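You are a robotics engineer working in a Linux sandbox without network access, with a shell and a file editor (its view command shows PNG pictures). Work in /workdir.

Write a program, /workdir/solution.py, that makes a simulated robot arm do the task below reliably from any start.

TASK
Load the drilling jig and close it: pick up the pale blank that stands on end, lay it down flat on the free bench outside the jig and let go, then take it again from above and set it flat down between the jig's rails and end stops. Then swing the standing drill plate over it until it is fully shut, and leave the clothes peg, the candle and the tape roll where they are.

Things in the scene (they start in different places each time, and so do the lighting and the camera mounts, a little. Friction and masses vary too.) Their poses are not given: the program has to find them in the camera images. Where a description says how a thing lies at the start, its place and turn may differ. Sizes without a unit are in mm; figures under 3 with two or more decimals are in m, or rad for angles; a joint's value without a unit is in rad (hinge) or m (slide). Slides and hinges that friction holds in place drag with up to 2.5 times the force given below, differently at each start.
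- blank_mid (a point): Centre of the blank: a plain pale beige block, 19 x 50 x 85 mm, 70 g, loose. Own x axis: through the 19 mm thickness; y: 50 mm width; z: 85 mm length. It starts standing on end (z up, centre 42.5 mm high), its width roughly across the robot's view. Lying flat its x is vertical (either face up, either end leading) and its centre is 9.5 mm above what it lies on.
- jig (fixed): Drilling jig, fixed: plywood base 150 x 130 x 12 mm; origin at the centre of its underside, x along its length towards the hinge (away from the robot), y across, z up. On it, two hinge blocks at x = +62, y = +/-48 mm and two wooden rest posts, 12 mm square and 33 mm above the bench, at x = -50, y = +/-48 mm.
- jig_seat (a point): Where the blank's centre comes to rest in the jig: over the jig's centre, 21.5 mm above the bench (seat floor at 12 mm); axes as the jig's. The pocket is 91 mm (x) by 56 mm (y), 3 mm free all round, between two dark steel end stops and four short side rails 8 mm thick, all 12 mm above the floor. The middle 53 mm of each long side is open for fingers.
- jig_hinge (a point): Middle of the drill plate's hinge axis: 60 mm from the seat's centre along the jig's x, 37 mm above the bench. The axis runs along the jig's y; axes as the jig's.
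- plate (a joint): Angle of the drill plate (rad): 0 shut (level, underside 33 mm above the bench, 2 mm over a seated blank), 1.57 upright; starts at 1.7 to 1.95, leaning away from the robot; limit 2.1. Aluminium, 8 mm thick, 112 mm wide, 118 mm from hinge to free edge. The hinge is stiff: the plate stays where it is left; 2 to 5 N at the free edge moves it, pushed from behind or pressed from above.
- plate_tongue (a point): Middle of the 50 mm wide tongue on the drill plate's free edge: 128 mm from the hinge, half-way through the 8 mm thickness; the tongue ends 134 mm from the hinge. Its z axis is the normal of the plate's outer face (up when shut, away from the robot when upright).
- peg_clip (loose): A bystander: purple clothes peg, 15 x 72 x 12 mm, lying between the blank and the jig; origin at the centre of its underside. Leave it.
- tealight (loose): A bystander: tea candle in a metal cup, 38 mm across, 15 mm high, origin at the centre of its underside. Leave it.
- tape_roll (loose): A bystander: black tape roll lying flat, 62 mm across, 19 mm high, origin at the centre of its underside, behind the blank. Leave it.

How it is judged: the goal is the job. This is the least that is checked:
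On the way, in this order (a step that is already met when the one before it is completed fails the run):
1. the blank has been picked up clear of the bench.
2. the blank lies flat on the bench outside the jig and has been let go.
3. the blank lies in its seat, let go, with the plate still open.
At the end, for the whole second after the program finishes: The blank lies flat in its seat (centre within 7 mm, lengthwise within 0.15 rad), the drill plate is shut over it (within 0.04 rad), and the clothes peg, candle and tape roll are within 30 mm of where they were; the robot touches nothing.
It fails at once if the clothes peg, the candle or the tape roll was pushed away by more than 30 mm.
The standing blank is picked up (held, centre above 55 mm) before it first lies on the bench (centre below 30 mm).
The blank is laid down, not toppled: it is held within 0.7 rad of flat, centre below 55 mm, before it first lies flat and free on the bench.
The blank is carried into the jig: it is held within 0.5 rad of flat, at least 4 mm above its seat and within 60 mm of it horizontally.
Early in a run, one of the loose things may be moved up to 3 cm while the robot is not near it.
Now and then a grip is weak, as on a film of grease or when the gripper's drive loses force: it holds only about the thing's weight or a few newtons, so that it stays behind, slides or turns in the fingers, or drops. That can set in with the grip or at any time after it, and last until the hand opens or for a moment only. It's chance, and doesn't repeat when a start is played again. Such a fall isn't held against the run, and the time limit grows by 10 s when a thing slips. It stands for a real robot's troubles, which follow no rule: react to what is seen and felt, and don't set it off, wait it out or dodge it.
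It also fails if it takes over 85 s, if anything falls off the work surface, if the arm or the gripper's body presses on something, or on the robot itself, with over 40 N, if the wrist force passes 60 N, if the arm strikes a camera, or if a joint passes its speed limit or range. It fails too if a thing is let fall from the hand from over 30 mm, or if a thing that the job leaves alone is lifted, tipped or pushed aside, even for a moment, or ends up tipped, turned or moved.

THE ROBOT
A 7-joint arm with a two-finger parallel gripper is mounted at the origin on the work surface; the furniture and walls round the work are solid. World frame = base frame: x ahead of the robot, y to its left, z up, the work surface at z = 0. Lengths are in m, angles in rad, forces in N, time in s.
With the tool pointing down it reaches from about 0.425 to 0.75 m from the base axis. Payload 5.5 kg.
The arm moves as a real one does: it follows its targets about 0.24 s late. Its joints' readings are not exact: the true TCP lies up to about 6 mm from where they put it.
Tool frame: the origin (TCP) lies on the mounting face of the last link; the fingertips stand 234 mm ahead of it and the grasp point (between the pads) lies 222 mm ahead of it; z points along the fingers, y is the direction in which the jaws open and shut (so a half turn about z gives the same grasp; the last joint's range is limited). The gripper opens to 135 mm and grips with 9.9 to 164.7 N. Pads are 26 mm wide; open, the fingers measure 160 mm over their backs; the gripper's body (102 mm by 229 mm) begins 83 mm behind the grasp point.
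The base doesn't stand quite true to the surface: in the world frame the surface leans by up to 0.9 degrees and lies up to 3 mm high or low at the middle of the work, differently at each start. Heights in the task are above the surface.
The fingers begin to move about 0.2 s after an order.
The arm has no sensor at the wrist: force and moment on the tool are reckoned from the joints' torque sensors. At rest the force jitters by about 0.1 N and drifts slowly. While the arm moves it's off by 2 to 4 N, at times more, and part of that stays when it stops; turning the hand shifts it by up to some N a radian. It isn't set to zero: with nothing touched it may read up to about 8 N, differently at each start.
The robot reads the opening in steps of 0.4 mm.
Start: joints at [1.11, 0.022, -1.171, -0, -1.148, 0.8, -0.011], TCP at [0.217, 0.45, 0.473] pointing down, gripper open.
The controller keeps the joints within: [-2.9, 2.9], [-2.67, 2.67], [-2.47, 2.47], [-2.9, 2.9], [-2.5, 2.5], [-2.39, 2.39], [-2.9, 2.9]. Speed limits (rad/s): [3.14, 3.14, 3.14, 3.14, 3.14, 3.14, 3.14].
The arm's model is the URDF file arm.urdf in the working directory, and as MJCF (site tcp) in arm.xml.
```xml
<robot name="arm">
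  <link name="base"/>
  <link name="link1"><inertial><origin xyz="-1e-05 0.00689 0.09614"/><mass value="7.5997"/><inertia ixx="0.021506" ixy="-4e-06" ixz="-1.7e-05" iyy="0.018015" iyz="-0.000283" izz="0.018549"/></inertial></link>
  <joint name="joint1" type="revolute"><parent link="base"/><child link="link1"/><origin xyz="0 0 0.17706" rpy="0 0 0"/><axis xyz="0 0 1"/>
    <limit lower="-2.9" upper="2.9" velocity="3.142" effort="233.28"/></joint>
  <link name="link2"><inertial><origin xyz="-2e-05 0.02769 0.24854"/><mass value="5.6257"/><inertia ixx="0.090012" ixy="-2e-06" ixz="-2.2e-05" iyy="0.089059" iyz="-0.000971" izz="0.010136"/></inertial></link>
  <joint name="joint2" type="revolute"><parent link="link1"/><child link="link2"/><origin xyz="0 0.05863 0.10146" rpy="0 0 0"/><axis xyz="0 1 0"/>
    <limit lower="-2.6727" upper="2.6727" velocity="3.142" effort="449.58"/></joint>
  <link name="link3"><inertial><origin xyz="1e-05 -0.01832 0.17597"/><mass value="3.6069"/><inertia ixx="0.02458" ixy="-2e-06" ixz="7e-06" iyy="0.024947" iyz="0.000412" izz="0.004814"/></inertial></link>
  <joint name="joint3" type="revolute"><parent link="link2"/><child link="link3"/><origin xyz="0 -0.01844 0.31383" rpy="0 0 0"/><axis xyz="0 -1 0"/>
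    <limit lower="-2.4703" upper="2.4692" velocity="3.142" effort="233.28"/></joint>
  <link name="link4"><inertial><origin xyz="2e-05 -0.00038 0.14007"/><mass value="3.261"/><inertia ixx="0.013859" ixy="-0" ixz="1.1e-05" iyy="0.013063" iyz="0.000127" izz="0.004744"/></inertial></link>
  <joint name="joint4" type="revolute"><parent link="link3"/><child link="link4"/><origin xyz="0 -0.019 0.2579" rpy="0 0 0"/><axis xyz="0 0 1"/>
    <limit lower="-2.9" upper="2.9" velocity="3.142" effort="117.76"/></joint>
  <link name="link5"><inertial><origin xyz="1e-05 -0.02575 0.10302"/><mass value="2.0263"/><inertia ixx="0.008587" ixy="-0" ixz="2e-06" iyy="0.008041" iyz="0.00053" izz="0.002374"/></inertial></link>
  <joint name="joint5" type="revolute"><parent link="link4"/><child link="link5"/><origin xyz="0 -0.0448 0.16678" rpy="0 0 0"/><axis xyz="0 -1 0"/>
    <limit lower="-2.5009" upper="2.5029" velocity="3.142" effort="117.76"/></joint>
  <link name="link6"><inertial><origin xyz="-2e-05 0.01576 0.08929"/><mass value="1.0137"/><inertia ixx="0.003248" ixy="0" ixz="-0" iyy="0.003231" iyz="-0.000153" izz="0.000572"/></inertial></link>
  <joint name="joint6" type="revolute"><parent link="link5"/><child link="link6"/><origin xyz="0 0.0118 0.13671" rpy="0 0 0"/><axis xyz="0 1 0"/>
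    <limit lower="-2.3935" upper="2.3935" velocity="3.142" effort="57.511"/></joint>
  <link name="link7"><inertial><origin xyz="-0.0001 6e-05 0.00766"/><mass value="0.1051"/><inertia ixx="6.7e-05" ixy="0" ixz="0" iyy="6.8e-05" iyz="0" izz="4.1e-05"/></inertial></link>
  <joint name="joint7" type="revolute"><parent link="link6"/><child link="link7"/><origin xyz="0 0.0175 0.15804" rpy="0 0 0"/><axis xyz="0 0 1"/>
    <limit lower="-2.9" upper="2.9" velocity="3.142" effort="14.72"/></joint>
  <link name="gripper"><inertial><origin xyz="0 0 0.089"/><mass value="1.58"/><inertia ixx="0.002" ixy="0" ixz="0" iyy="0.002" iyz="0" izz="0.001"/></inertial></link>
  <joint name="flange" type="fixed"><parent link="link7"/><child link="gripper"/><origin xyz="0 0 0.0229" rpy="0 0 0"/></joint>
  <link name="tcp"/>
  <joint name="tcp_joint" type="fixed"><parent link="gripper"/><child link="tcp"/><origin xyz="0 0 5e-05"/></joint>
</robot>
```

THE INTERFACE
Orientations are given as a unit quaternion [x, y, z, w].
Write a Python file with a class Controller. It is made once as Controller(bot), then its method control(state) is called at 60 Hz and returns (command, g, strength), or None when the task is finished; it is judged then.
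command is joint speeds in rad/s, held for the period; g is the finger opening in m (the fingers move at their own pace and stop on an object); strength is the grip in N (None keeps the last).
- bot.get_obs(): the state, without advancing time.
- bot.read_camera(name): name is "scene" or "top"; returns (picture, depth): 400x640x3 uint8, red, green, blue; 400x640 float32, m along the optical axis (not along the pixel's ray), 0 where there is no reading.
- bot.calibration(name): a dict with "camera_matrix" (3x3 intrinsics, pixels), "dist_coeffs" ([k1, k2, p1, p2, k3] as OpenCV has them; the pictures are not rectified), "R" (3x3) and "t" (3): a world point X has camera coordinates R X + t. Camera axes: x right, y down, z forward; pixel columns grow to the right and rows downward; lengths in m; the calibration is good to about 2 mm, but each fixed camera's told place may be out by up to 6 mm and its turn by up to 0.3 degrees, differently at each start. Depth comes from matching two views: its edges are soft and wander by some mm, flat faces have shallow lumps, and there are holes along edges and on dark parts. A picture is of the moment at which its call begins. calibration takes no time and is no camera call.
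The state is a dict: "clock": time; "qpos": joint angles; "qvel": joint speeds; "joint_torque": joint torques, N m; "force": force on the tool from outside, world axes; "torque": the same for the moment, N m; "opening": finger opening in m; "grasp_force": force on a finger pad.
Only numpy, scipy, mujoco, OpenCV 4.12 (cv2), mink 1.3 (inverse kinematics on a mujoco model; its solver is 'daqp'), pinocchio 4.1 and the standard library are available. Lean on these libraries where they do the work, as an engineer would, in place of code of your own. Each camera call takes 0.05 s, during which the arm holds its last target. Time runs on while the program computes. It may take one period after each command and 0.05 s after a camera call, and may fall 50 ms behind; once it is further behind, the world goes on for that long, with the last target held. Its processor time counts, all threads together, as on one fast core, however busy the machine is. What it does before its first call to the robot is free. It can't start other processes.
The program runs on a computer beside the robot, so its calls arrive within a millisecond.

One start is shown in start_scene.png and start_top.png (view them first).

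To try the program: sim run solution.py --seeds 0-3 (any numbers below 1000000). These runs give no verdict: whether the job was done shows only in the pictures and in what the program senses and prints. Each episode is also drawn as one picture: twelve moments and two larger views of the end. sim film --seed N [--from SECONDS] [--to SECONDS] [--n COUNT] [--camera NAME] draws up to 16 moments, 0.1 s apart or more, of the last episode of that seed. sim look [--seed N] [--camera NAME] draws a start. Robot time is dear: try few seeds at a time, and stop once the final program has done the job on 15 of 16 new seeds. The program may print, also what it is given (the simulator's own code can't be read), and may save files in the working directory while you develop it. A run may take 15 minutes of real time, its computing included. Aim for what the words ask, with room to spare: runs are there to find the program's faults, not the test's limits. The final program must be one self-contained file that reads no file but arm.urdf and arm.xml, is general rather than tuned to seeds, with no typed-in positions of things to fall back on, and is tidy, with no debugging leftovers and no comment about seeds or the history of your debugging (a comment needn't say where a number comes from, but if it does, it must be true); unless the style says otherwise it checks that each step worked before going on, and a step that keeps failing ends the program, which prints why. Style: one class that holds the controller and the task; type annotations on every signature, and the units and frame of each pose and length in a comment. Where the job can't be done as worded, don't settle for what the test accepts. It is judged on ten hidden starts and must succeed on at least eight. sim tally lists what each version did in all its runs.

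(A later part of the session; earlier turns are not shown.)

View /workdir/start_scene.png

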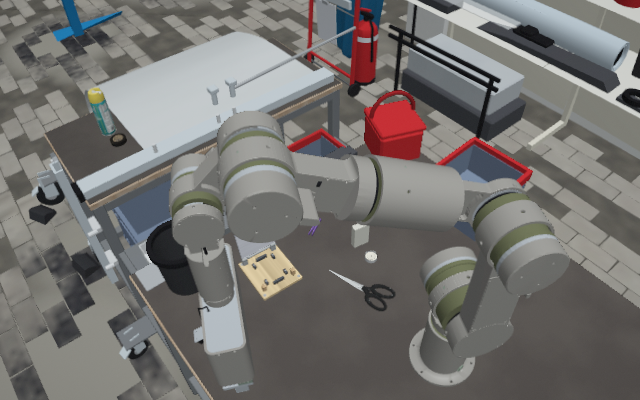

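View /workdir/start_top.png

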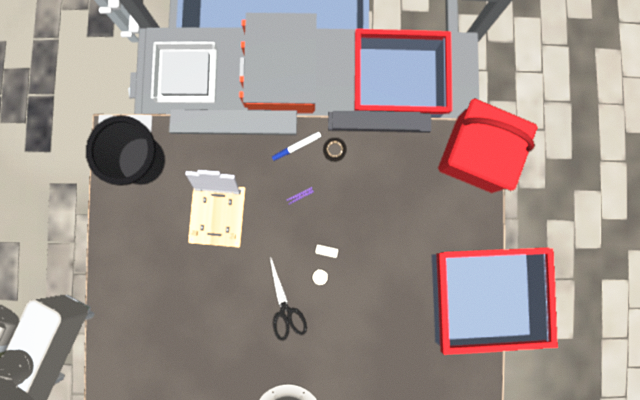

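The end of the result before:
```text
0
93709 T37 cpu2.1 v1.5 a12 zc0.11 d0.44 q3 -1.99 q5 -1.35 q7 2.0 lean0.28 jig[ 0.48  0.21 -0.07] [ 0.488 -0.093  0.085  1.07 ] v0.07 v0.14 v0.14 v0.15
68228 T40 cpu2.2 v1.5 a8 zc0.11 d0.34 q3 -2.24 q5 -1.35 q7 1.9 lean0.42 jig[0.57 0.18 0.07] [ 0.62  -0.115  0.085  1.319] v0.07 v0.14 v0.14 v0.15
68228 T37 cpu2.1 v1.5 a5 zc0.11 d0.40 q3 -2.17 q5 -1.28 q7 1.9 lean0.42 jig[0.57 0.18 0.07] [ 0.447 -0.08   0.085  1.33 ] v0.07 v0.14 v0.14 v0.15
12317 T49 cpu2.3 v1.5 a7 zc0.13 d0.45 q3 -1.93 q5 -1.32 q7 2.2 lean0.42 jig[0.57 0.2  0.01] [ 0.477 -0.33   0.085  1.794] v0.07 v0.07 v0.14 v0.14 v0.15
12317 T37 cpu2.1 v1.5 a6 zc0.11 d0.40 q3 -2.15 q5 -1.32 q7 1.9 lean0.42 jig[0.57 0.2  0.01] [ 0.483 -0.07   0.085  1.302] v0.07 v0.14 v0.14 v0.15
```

```bash
cd /workdir && sim run solution.py --seeds 100-103 2>&1 | cut -c1-260
```

```text
seed 100: ran (47.3 s, 3.65 s of it while the program computed)
  peaks (forces smoothed over 0.04 s; joint_speed as a share of its limit): {'wrist_N': 24.64, 'joint_speed': 0.46}
  printed:
      0.0 s  jig found at [ 0.539  0.056  0.012 -0.181]
      4.9 s  blank seen (end) at [ 0.48  -0.2    0.085  1.176]
     18.9 s  blank seen (flat) at [0.48  0.275 0.019 2.959]
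     34.9 s  blank seen (flat) at [0.541 0.055 0.031 2.966]
     45.9 s  done: the blank is seated and the plate is shut
seed 101: ran (50.06 s, 3.73 s of it while the program computed)
  peaks (forces smoothed over 0.04 s; joint_speed as a share of its limit): {'wrist_N': 25.76, 'joint_speed': 0.47}
  printed:
      0.0 s  jig found at [0.455 0.155 0.012 0.067]
      4.3 s  blank seen (end) at [ 0.526 -0.042  0.085  2.228]
     20.3 s  blank seen (flat) at [0.314 0.327 0.019 0.082]
     37.5 s  blank seen (flat) at [0.457 0.156 0.031 0.075]
     48.7 s  done: the blank is seated and the plate is shut
seed 102: ran (77.35 s, 5.38 s of it while the program computed)
  peaks (forces smoothed over 0.04 s; joint_speed as a share of its limit): {'wrist_N': 25.61, 'joint_speed': 0.47}
  printed:
      0.0 s  jig found at [ 0.482  0.177  0.012 -0.067]
      4.6 s  blank seen (end) at [ 0.386 -0.245  0.085  1.543]
     17.5 s  blank seen (end) at [ 0.45  -0.2    0.085  1.166]
     33.1 s  blank seen (flat) at [ 0.454  0.351  0.019 -0.068]
     41.2 s  the blank did not come along
     44.3 s  blank seen (flat) at [0.447 0.358 0.019 0.106]
     56.1 s  the blank landed short of the floor; shifting away from the contact
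     58.6 s  the blank landed short of the floor; shifting away from the contact
     65.2 s  blank seen (flat) at [ 0.483  0.177  0.031 -0.06 ]
     76.0 s  done: the blank is seated and the plate is shut
seed 103: ran (61.3 s, 4.6 s of it while the program computed)
  peaks (forces smoothed over 0.04 s; joint_speed as a share of its limit): {'wrist_N': 25.28, 'joint_speed': 0.47}
  printed:
      0.0 s  jig found at [0.432 0.219 0.012 0.189]
      4.5 s  blank seen (end) at [ 0.388 -0.229  0.085  1.577]
     17.4 s  blank seen (end) at [ 0.424 -0.175  0.085  1.194]
     33.3 s  blank seen (flat) at [0.329 0.376 0.019 3.031]
     49.4 s  blank seen (flat) at [0.434 0.22  0.031 0.196]
     59.9 s  done: the blank is seated and the plate is shut
seed 100 drawn, picture: /workdir/pics/film_80_100.png
seed 101 drawn, picture: /workdir/pics/film_80_101.png
seed 102 drawn, picture: /workdir/pics/film_80_102.png
seed 103 drawn, picture: /workdir/pics/film_80_103.png
4 run
```

View /workdir/pics/film_80_102.png

```bash
cd /workdir && sim film --seed 102 --from 37 --to 42 --n 12 --camera scene; sim tally | tail -3
```

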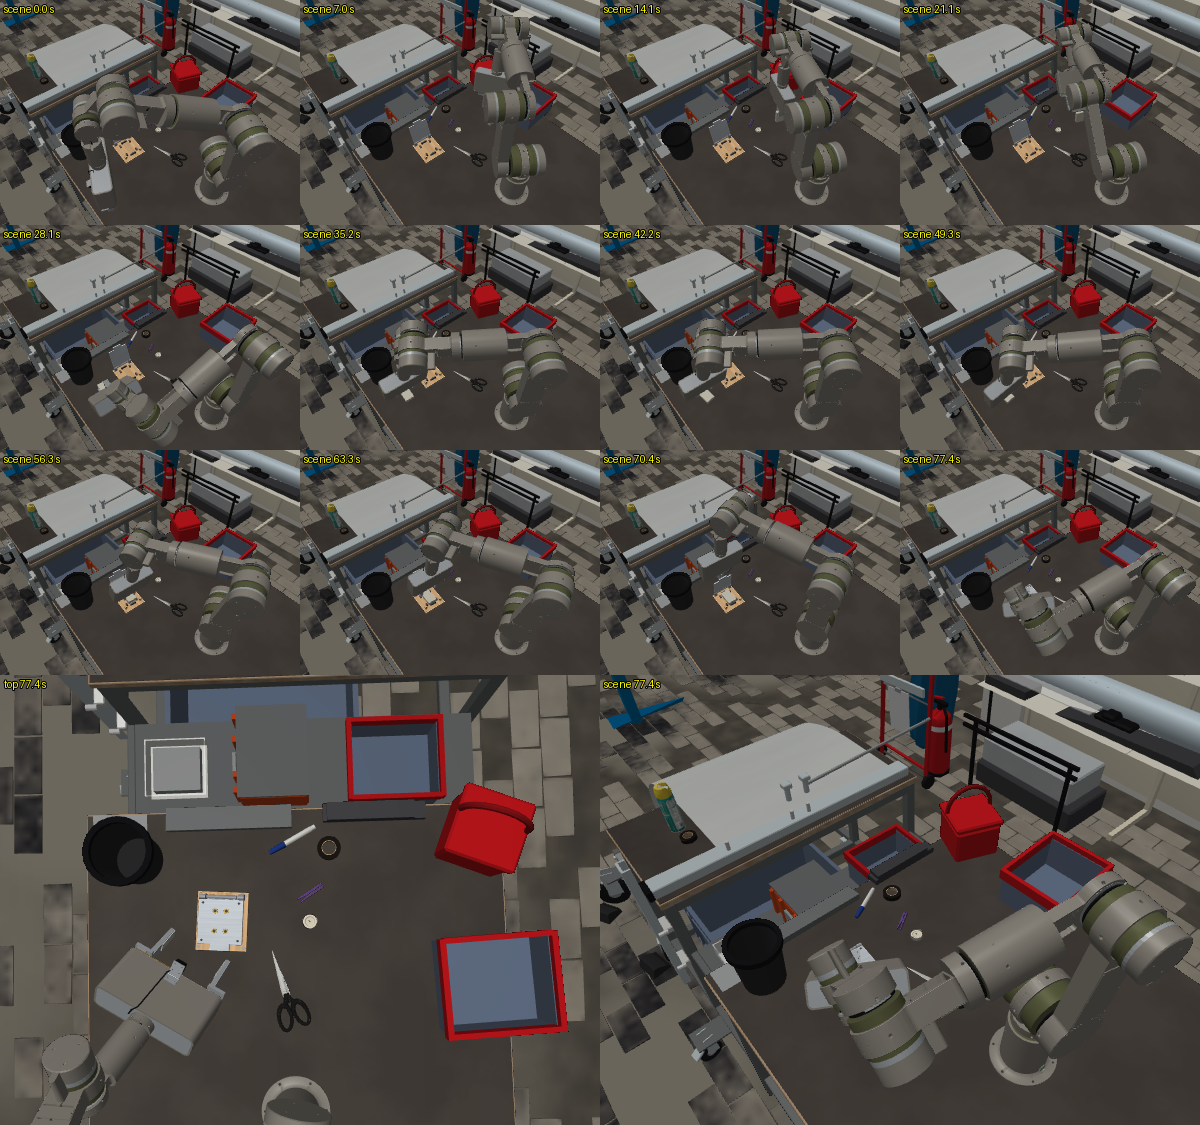

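```text
picture: /workdir/pics/part_1_102.png
version 19, t_a.py: 2 runs, on seeds 5,7; peak wrist force 27 N, highest fall 32 mm, largest shift of a thing to be left alone 0 mm
version 20, t_b.py: 1 runs, on seeds 13; peak wrist force 15 N, highest fall 39 mm, largest shift of a thing to be left alone 0 mm
version 21, solution.py as it stands: 4 runs, on seeds 100-103; peak wrist force 26 N, highest fall 11 mm, largest shift of a thing to be left alone 0 mm
```

View /workdir/pics/part_1_102.png

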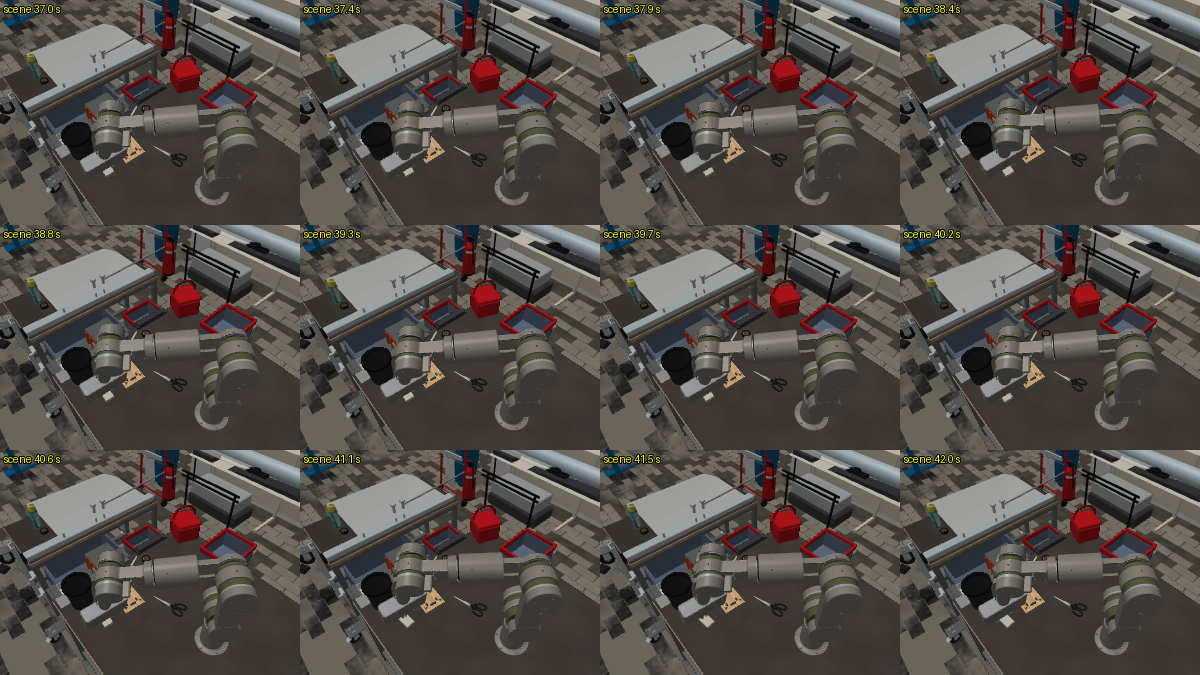

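```bash
cd /workdir && sim run solution.py --seeds 104-107 2>&1 | cut -c1-260; sim tally | tail -1
```

```text
seed 104: ran (60.63 s, 4.71 s of it while the program computed)
  peaks (forces smoothed over 0.04 s; joint_speed as a share of its limit): {'wrist_N': 25.58, 'joint_speed': 0.46}
  printed:
      0.0 s  jig found at [ 0.552  0.167  0.012 -0.144]
      4.8 s  blank seen (end) at [ 0.512 -0.244  0.085  1.351]
     17.0 s  blank seen (end) at [ 0.45  -0.197  0.085  1.167]
     31.4 s  blank seen (flat) at [0.452 0.351 0.019 3.005]
     38.6 s  the grip is weak; gripping again
     48.6 s  blank seen (flat) at [0.554 0.167 0.031 3.002]
     59.2 s  done: the blank is seated and the plate is shut
seed 105: ran (46.63 s, 3.74 s of it while the program computed)
  peaks (forces smoothed over 0.04 s; joint_speed as a share of its limit): {'wrist_N': 23.99, 'joint_speed': 0.46}
  printed:
      0.0 s  jig found at [0.541 0.181 0.012 0.025]
      4.5 s  blank seen (end) at [ 0.538 -0.152  0.085  1.355]
     18.7 s  blank seen (flat) at [0.452 0.378 0.019 0.016]
     34.4 s  blank seen (flat) at [0.542 0.18  0.031 0.025]
     45.2 s  done: the blank is seated and the plate is shut
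seed 106: ran (60.34 s, 4.76 s of it while the program computed)
  peaks (forces smoothed over 0.04 s; joint_speed as a share of its limit): {'wrist_N': 25.12, 'joint_speed': 0.46}
  printed:
      0.0 s  jig found at [0.562 0.162 0.012 0.004]
      4.7 s  blank seen (end) at [ 0.533 -0.245  0.085  1.584]
     17.5 s  blank seen (end) at [ 0.6   -0.222  0.085  1.224]
     31.7 s  blank seen (flat) at [0.369 0.198 0.019 0.015]
     48.0 s  blank seen (flat) at [0.563 0.163 0.031 0.012]
     58.9 s  done: the blank is seated and the plate is shut
seed 107: ran (73.13 s, 5.47 s of it while the program computed)
  peaks (forces smoothed over 0.04 s; joint_speed as a share of its limit): {'wrist_N': 25.05, 'joint_speed': 0.46}
  printed:
      0.0 s  jig found at [0.517 0.058 0.012 0.129]
      5.1 s  blank seen (end) at [ 0.546 -0.306  0.085  0.906]
     17.6 s  blank seen (end) at [ 0.48  -0.199  0.085  1.18 ]
     31.7 s  blank seen (flat) at [0.489 0.22  0.019 2.674]
     38.8 s  the grip is weak; gripping again
     40.7 s  the blank did not come along
     43.7 s  blank seen (flat) at [0.49  0.224 0.019 2.682]
     60.6 s  blank seen (flat) at [0.52  0.059 0.031 0.135]
     71.7 s  done: the blank is seated and the plate is shut
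seed 104 drawn, picture: /workdir/pics/film_84_104.png
seed 105 drawn, picture: /workdir/pics/film_84_105.png
seed 106 drawn, picture: /workdir/pics/film_84_106.png
seed 107 drawn, picture: /workdir/pics/film_84_107.png
4 run
version 21, solution.py as it stands: 8 runs, on seeds 100-107; peak wrist force 26 N, highest fall 11 mm, largest shift of a thing to be left alone 0 mm
```

```bash
cd /workdir && sim run solution.py --seeds 108-111 2>&1 | cut -c1-260; sim tally | tail -1
```

View /workdir/pics/film_84_107.png

```text
seed 108: ran (45.12 s, 3.72 s of it while the program computed)
  peaks (forces smoothed over 0.04 s; joint_speed as a share of its limit): {'wrist_N': 25.48, 'joint_speed': 0.46}
  printed:
      0.0 s  jig found at [ 0.463  0.24   0.012 -0.042]
      4.2 s  blank seen (end) at [ 0.469 -0.121  0.085  1.571]
     17.8 s  blank seen (flat) at [ 0.301  0.349  0.019 -0.045]
     33.2 s  blank seen (flat) at [ 0.465  0.241  0.031 -0.038]
     43.7 s  done: the blank is seated and the plate is shut
seed 109: ran (54.33 s, 3.62 s of it while the program computed)
  peaks (forces smoothed over 0.04 s; joint_speed as a share of its limit): {'wrist_N': 26.02, 'joint_speed': 0.46}
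  printed:
      0.0 s  jig found at [ 0.569  0.14   0.012 -0.05 ]
      4.1 s  blank seen (end) at [ 0.414 -0.15   0.085  1.725]
     17.6 s  blank seen (flat) at [ 0.451  0.343  0.019 -0.051]
     29.6 s  the blank landed short of the floor; shifting away from the contact
     32.3 s  the blank landed short of the floor; shifting away from the contact
     35.1 s  the blank landed short of the floor; shifting away from the contact
     42.0 s  blank seen (flat) at [ 0.567  0.141  0.031 -0.047]
     52.9 s  done: the blank is seated and the plate is shut
seed 110: ran (49.67 s, 3.67 s of it while the program computed)
  peaks (forces smoothed over 0.04 s; joint_speed as a share of its limit): {'wrist_N': 23.02, 'joint_speed': 0.46}
  printed:
      0.0 s  jig found at [0.509 0.172 0.012 0.026]
      4.7 s  blank seen (end) at [ 0.549 -0.229  0.085  1.36 ]
     20.3 s  blank seen (flat) at [0.268 0.327 0.019 0.039]
     37.4 s  blank seen (flat) at [0.512 0.172 0.031 0.026]
     48.3 s  done: the blank is seated and the plate is shut
seed 111: ran (58.75 s, 4.7 s of it while the program computed)
  peaks (forces smoothed over 0.04 s; joint_speed as a share of its limit): {'wrist_N': 24.14, 'joint_speed': 0.46}
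  printed:
      0.0 s  jig found at [0.465 0.205 0.012 0.09 ]
      4.7 s  blank seen (end) at [ 0.397 -0.264  0.085  0.755]
     16.8 s  blank seen (end) at [ 0.476 -0.2    0.085  1.181]
     30.9 s  blank seen (flat) at [0.327 0.35  0.019 2.928]
     46.4 s  blank seen (flat) at [0.467 0.205 0.031 0.091]
     57.4 s  done: the blank is seated and the plate is shut
seed 108 drawn, picture: /workdir/pics/film_88_108.png
seed 109 drawn, picture: /workdir/pics/film_88_109.png
seed 110 drawn, picture: /workdir/pics/film_88_110.png
seed 111 drawn, picture: /workdir/pics/film_88_111.png
4 run
version 21, solution.py as it stands: 12 runs, on seeds 100-111; peak wrist force 26 N, highest fall 11 mm, largest shift of a thing to be left alone 0 mm
```

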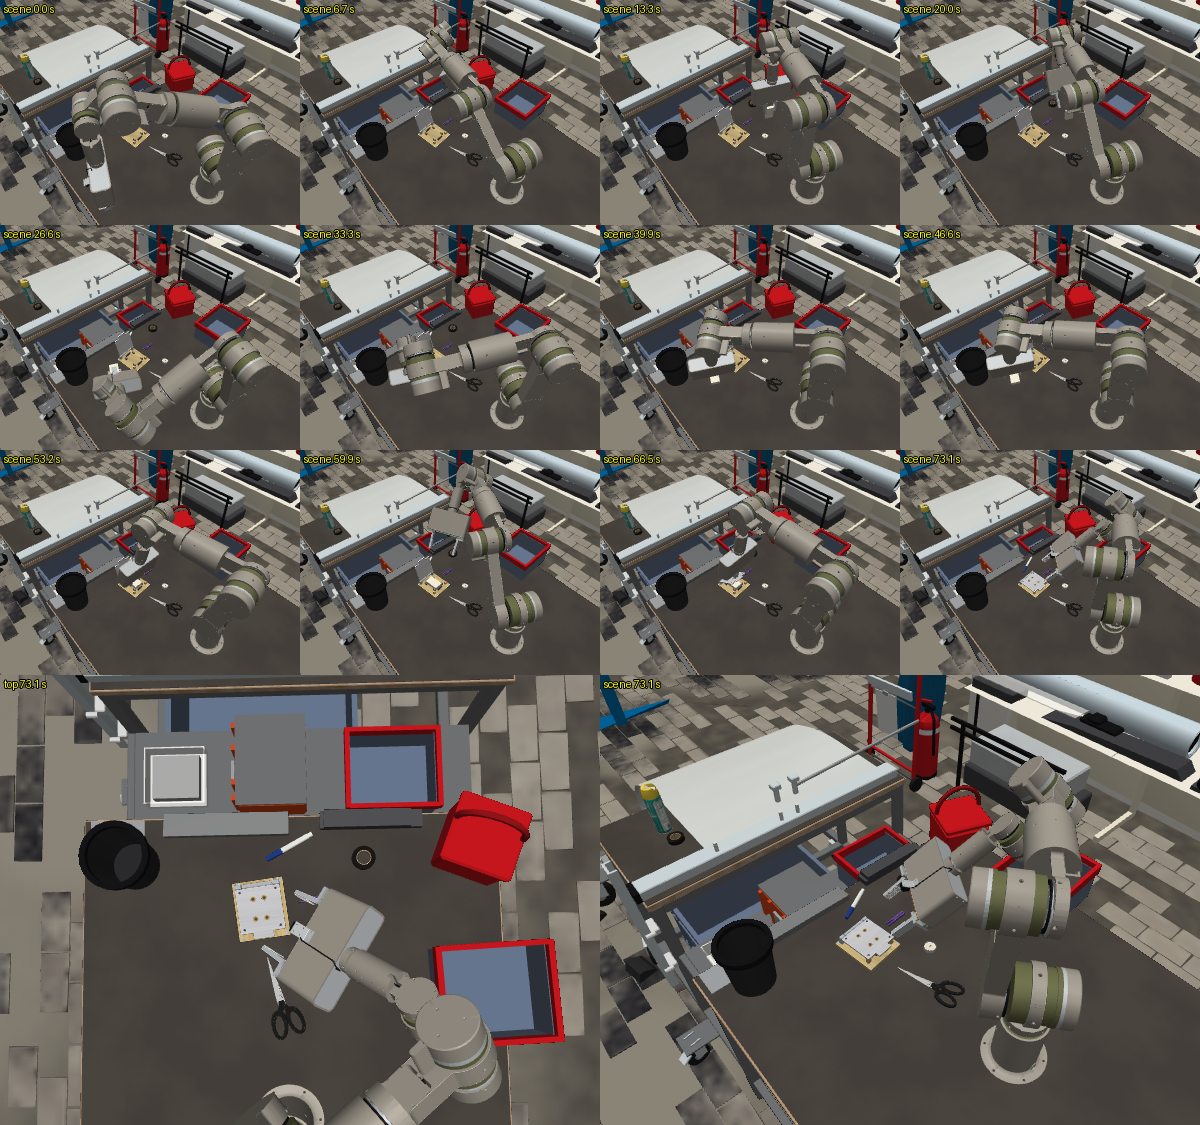

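```bash
cd /workdir && sim run solution.py --seeds 112-115 2>&1 | cut -c1-260; sim tally | tail -1
```

```text
seed 112: ran (46.25 s, 3.67 s of it while the program computed)
  peaks (forces smoothed over 0.04 s; joint_speed as a share of its limit): {'wrist_N': 25.01, 'joint_speed': 0.46}
  printed:
      0.0 s  jig found at [ 0.494  0.174  0.012 -0.19 ]
      4.5 s  blank seen (end) at [ 0.492 -0.14   0.085  1.417]
     18.3 s  blank seen (flat) at [0.456 0.382 0.019 2.949]
     34.3 s  blank seen (flat) at [0.496 0.173 0.031 2.958]
     44.9 s  done: the blank is seated and the plate is shut
seed 113: ran (49.7 s, 4.47 s of it while the program computed)
  peaks (forces smoothed over 0.04 s; joint_speed as a share of its limit): {'wrist_N': 22.91, 'joint_speed': 0.46}
  printed:
      0.0 s  jig found at [0.532 0.039 0.012 0.072]
      4.9 s  blank seen (end) at [ 0.595 -0.199  0.085  1.466]
     20.4 s  blank seen (flat) at [0.375 0.201 0.019 0.082]
     37.0 s  blank seen (flat) at [0.535 0.038 0.031 0.079]
     48.3 s  done: the blank is seated and the plate is shut
seed 114: ran (89.27 s, 5.45 s of it while the program computed)
  peaks (forces smoothed over 0.04 s; joint_speed as a share of its limit): {'wrist_N': 25.6, 'joint_speed': 0.46}
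  printed:
      0.0 s  jig found at [0.494 0.188 0.012 0.12 ]
      5.1 s  blank seen (end) at [ 0.505 -0.329  0.085  1.182]
     17.7 s  blank seen (end) at [ 0.613 -0.252  0.085  1.165]
     31.9 s  blank seen (flat) at [0.317 0.302 0.019 0.128]
     44.9 s  the blank landed short of the floor; shifting away from the contact
     47.3 s  the blank landed short of the floor; shifting away from the contact
     49.5 s  the blank landed short of the floor; shifting away from the contact
     51.8 s  the blank landed short of the floor; shifting away from the contact
     52.0 s  the blank will not go in; putting it back to take it afresh
     59.4 s  blank seen (flat) at [0.317 0.303 0.019 0.139]
     66.9 s  the grip is weak; gripping again
     76.9 s  blank seen (flat) at [0.497 0.188 0.031 0.127]
     87.9 s  done: the blank is seated and the plate is shut
seed 115: ran (49.86 s, 3.66 s of it while the program computed)
  peaks (forces smoothed over 0.04 s; joint_speed as a share of its limit): {'wrist_N': 24.12, 'joint_speed': 0.46}
  printed:
      0.0 s  jig found at [0.42  0.212 0.012 0.17 ]
      4.8 s  blank seen (end) at [ 0.553 -0.244  0.085  1.165]
     20.4 s  blank seen (flat) at [0.244 0.352 0.019 0.172]
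     37.4 s  blank seen (flat) at [0.421 0.212 0.031 0.176]
     48.5 s  done: the blank is seated and the plate is shut
seed 112 drawn, picture: /workdir/pics/film_92_112.png
seed 113 drawn, picture: /workdir/pics/film_92_113.png
seed 114 drawn, picture: /workdir/pics/film_92_114.png
seed 115 drawn, picture: /workdir/pics/film_92_115.png
4 run
version 21, solution.py as it stands: 16 runs, on seeds 100-115; peak wrist force 26 N, highest fall 11 mm, largest shift of a thing to be left alone 0 mm
```

```bash
cd /workdir && python3 - <<'EOF'
import cv2,glob,numpy as np
t=[]
for s in range(100,116):
    im=cv2.imread(sorted(glob.glob(f'pics/film_*_{s}.png'))[-1])[675:,:600]
    c=cv2.resize(im[130:360,130:420],None,fx=1.35,fy=1.35,interpolation=cv2.INTER_CUBIC)
    cv2.putText(c,str(s),(5,20),0,0.7,(0,255,255),2); t.append(c)
cv2.imwrite('ends.png',np.vstack([np.hstack(t[i:i+4]) for i in range(0,16,4)]))
EOF
sim film --seed 114 --from 42 --to 52.5 --n 4 --camera scene
```

View /workdir/ends.png

```text
picture: /workdir/pics/part_2_114.png
```

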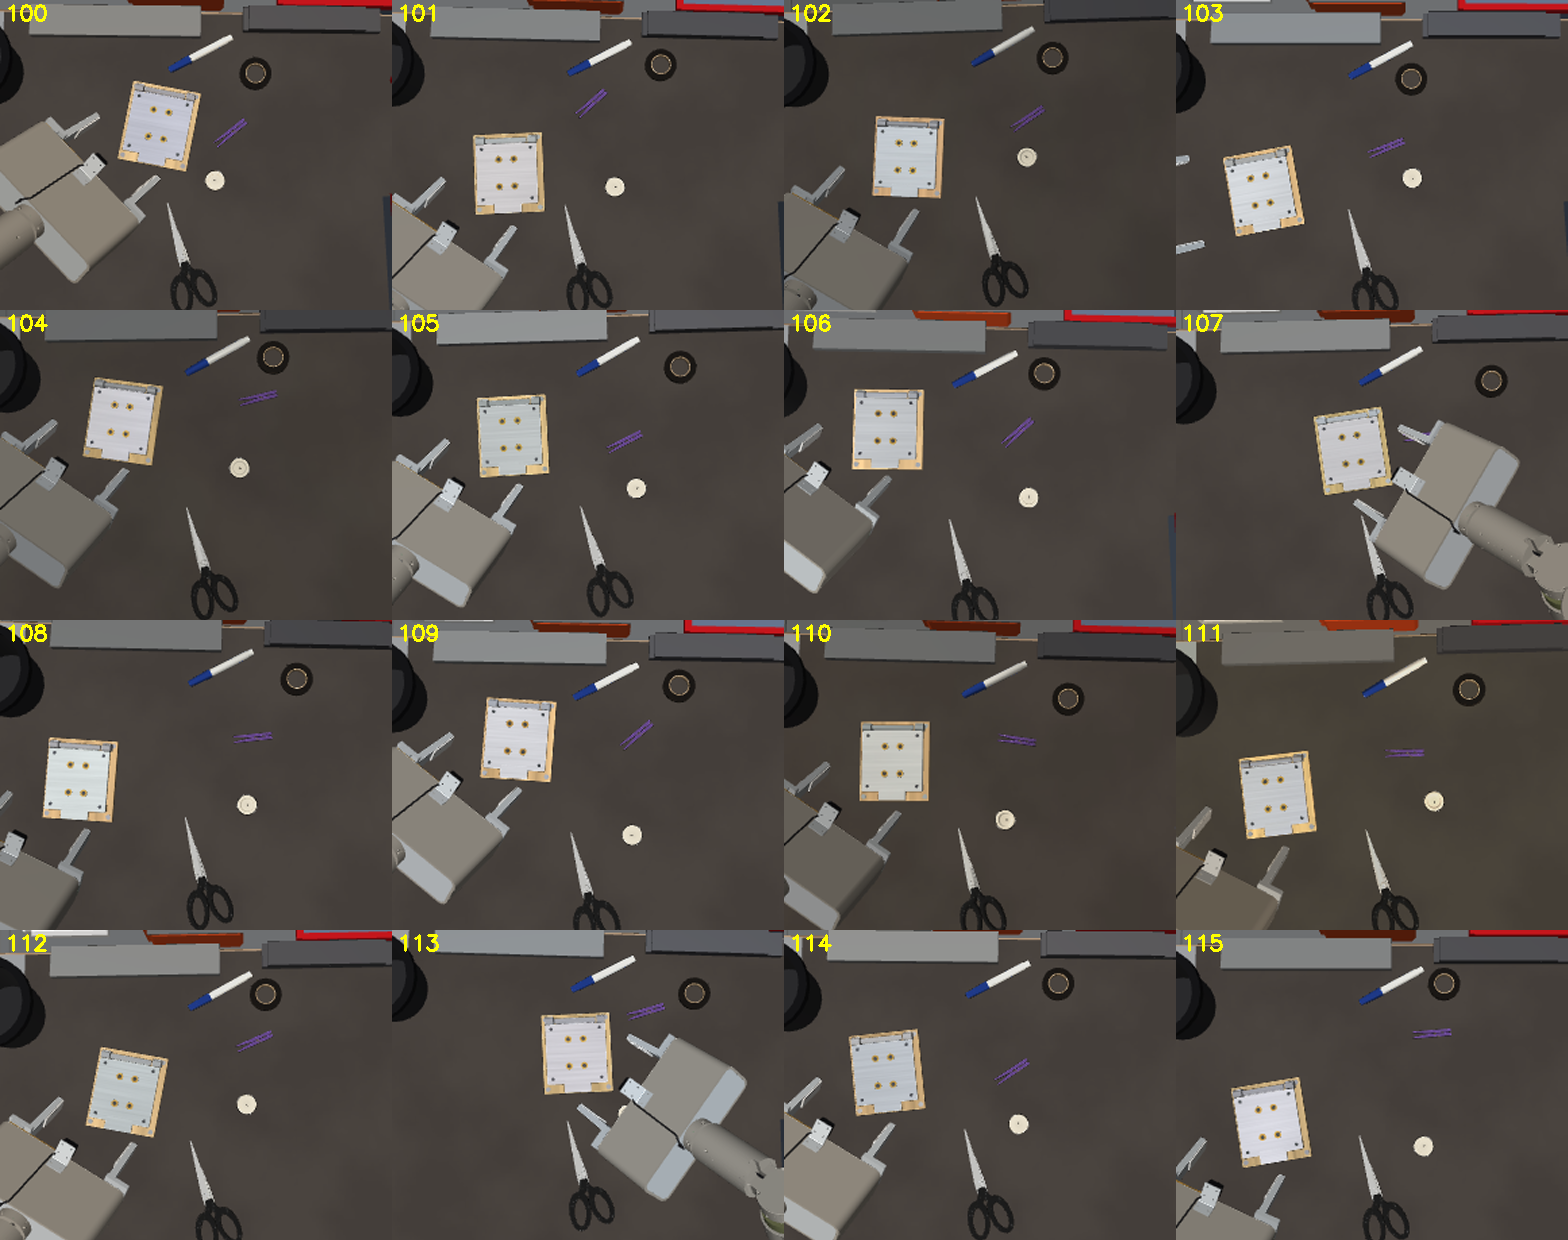

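```bash
cd /workdir && python3 -c "
import cv2;im=cv2.imread('pics/part_2_114.png');print(im.shape)"; sim tally | tail -1; grep -nE "seed|debug|TODO|pickle|open\(" solution.py; python3 -m pyflakes solution.py 2>/dev/null; wc -l solution.py
```

View /workdir/pics/part_2_114.png

```text
(900, 1200, 3)
version 21, solution.py as it stands: 16 runs, on seeds 100-115; peak wrist force 26 N, highest fall 11 mm, largest shift of a thing to be left alone 0 mm
987 solution.py
```

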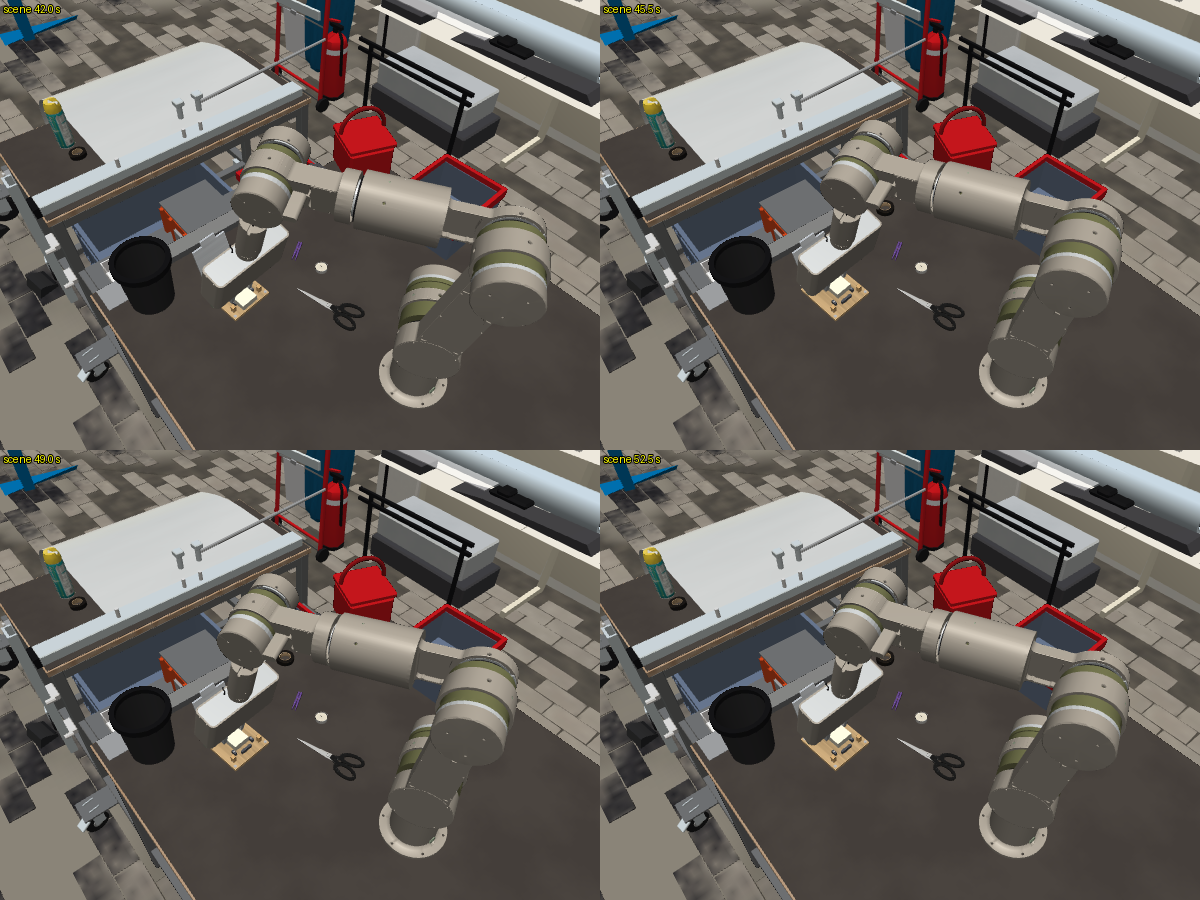

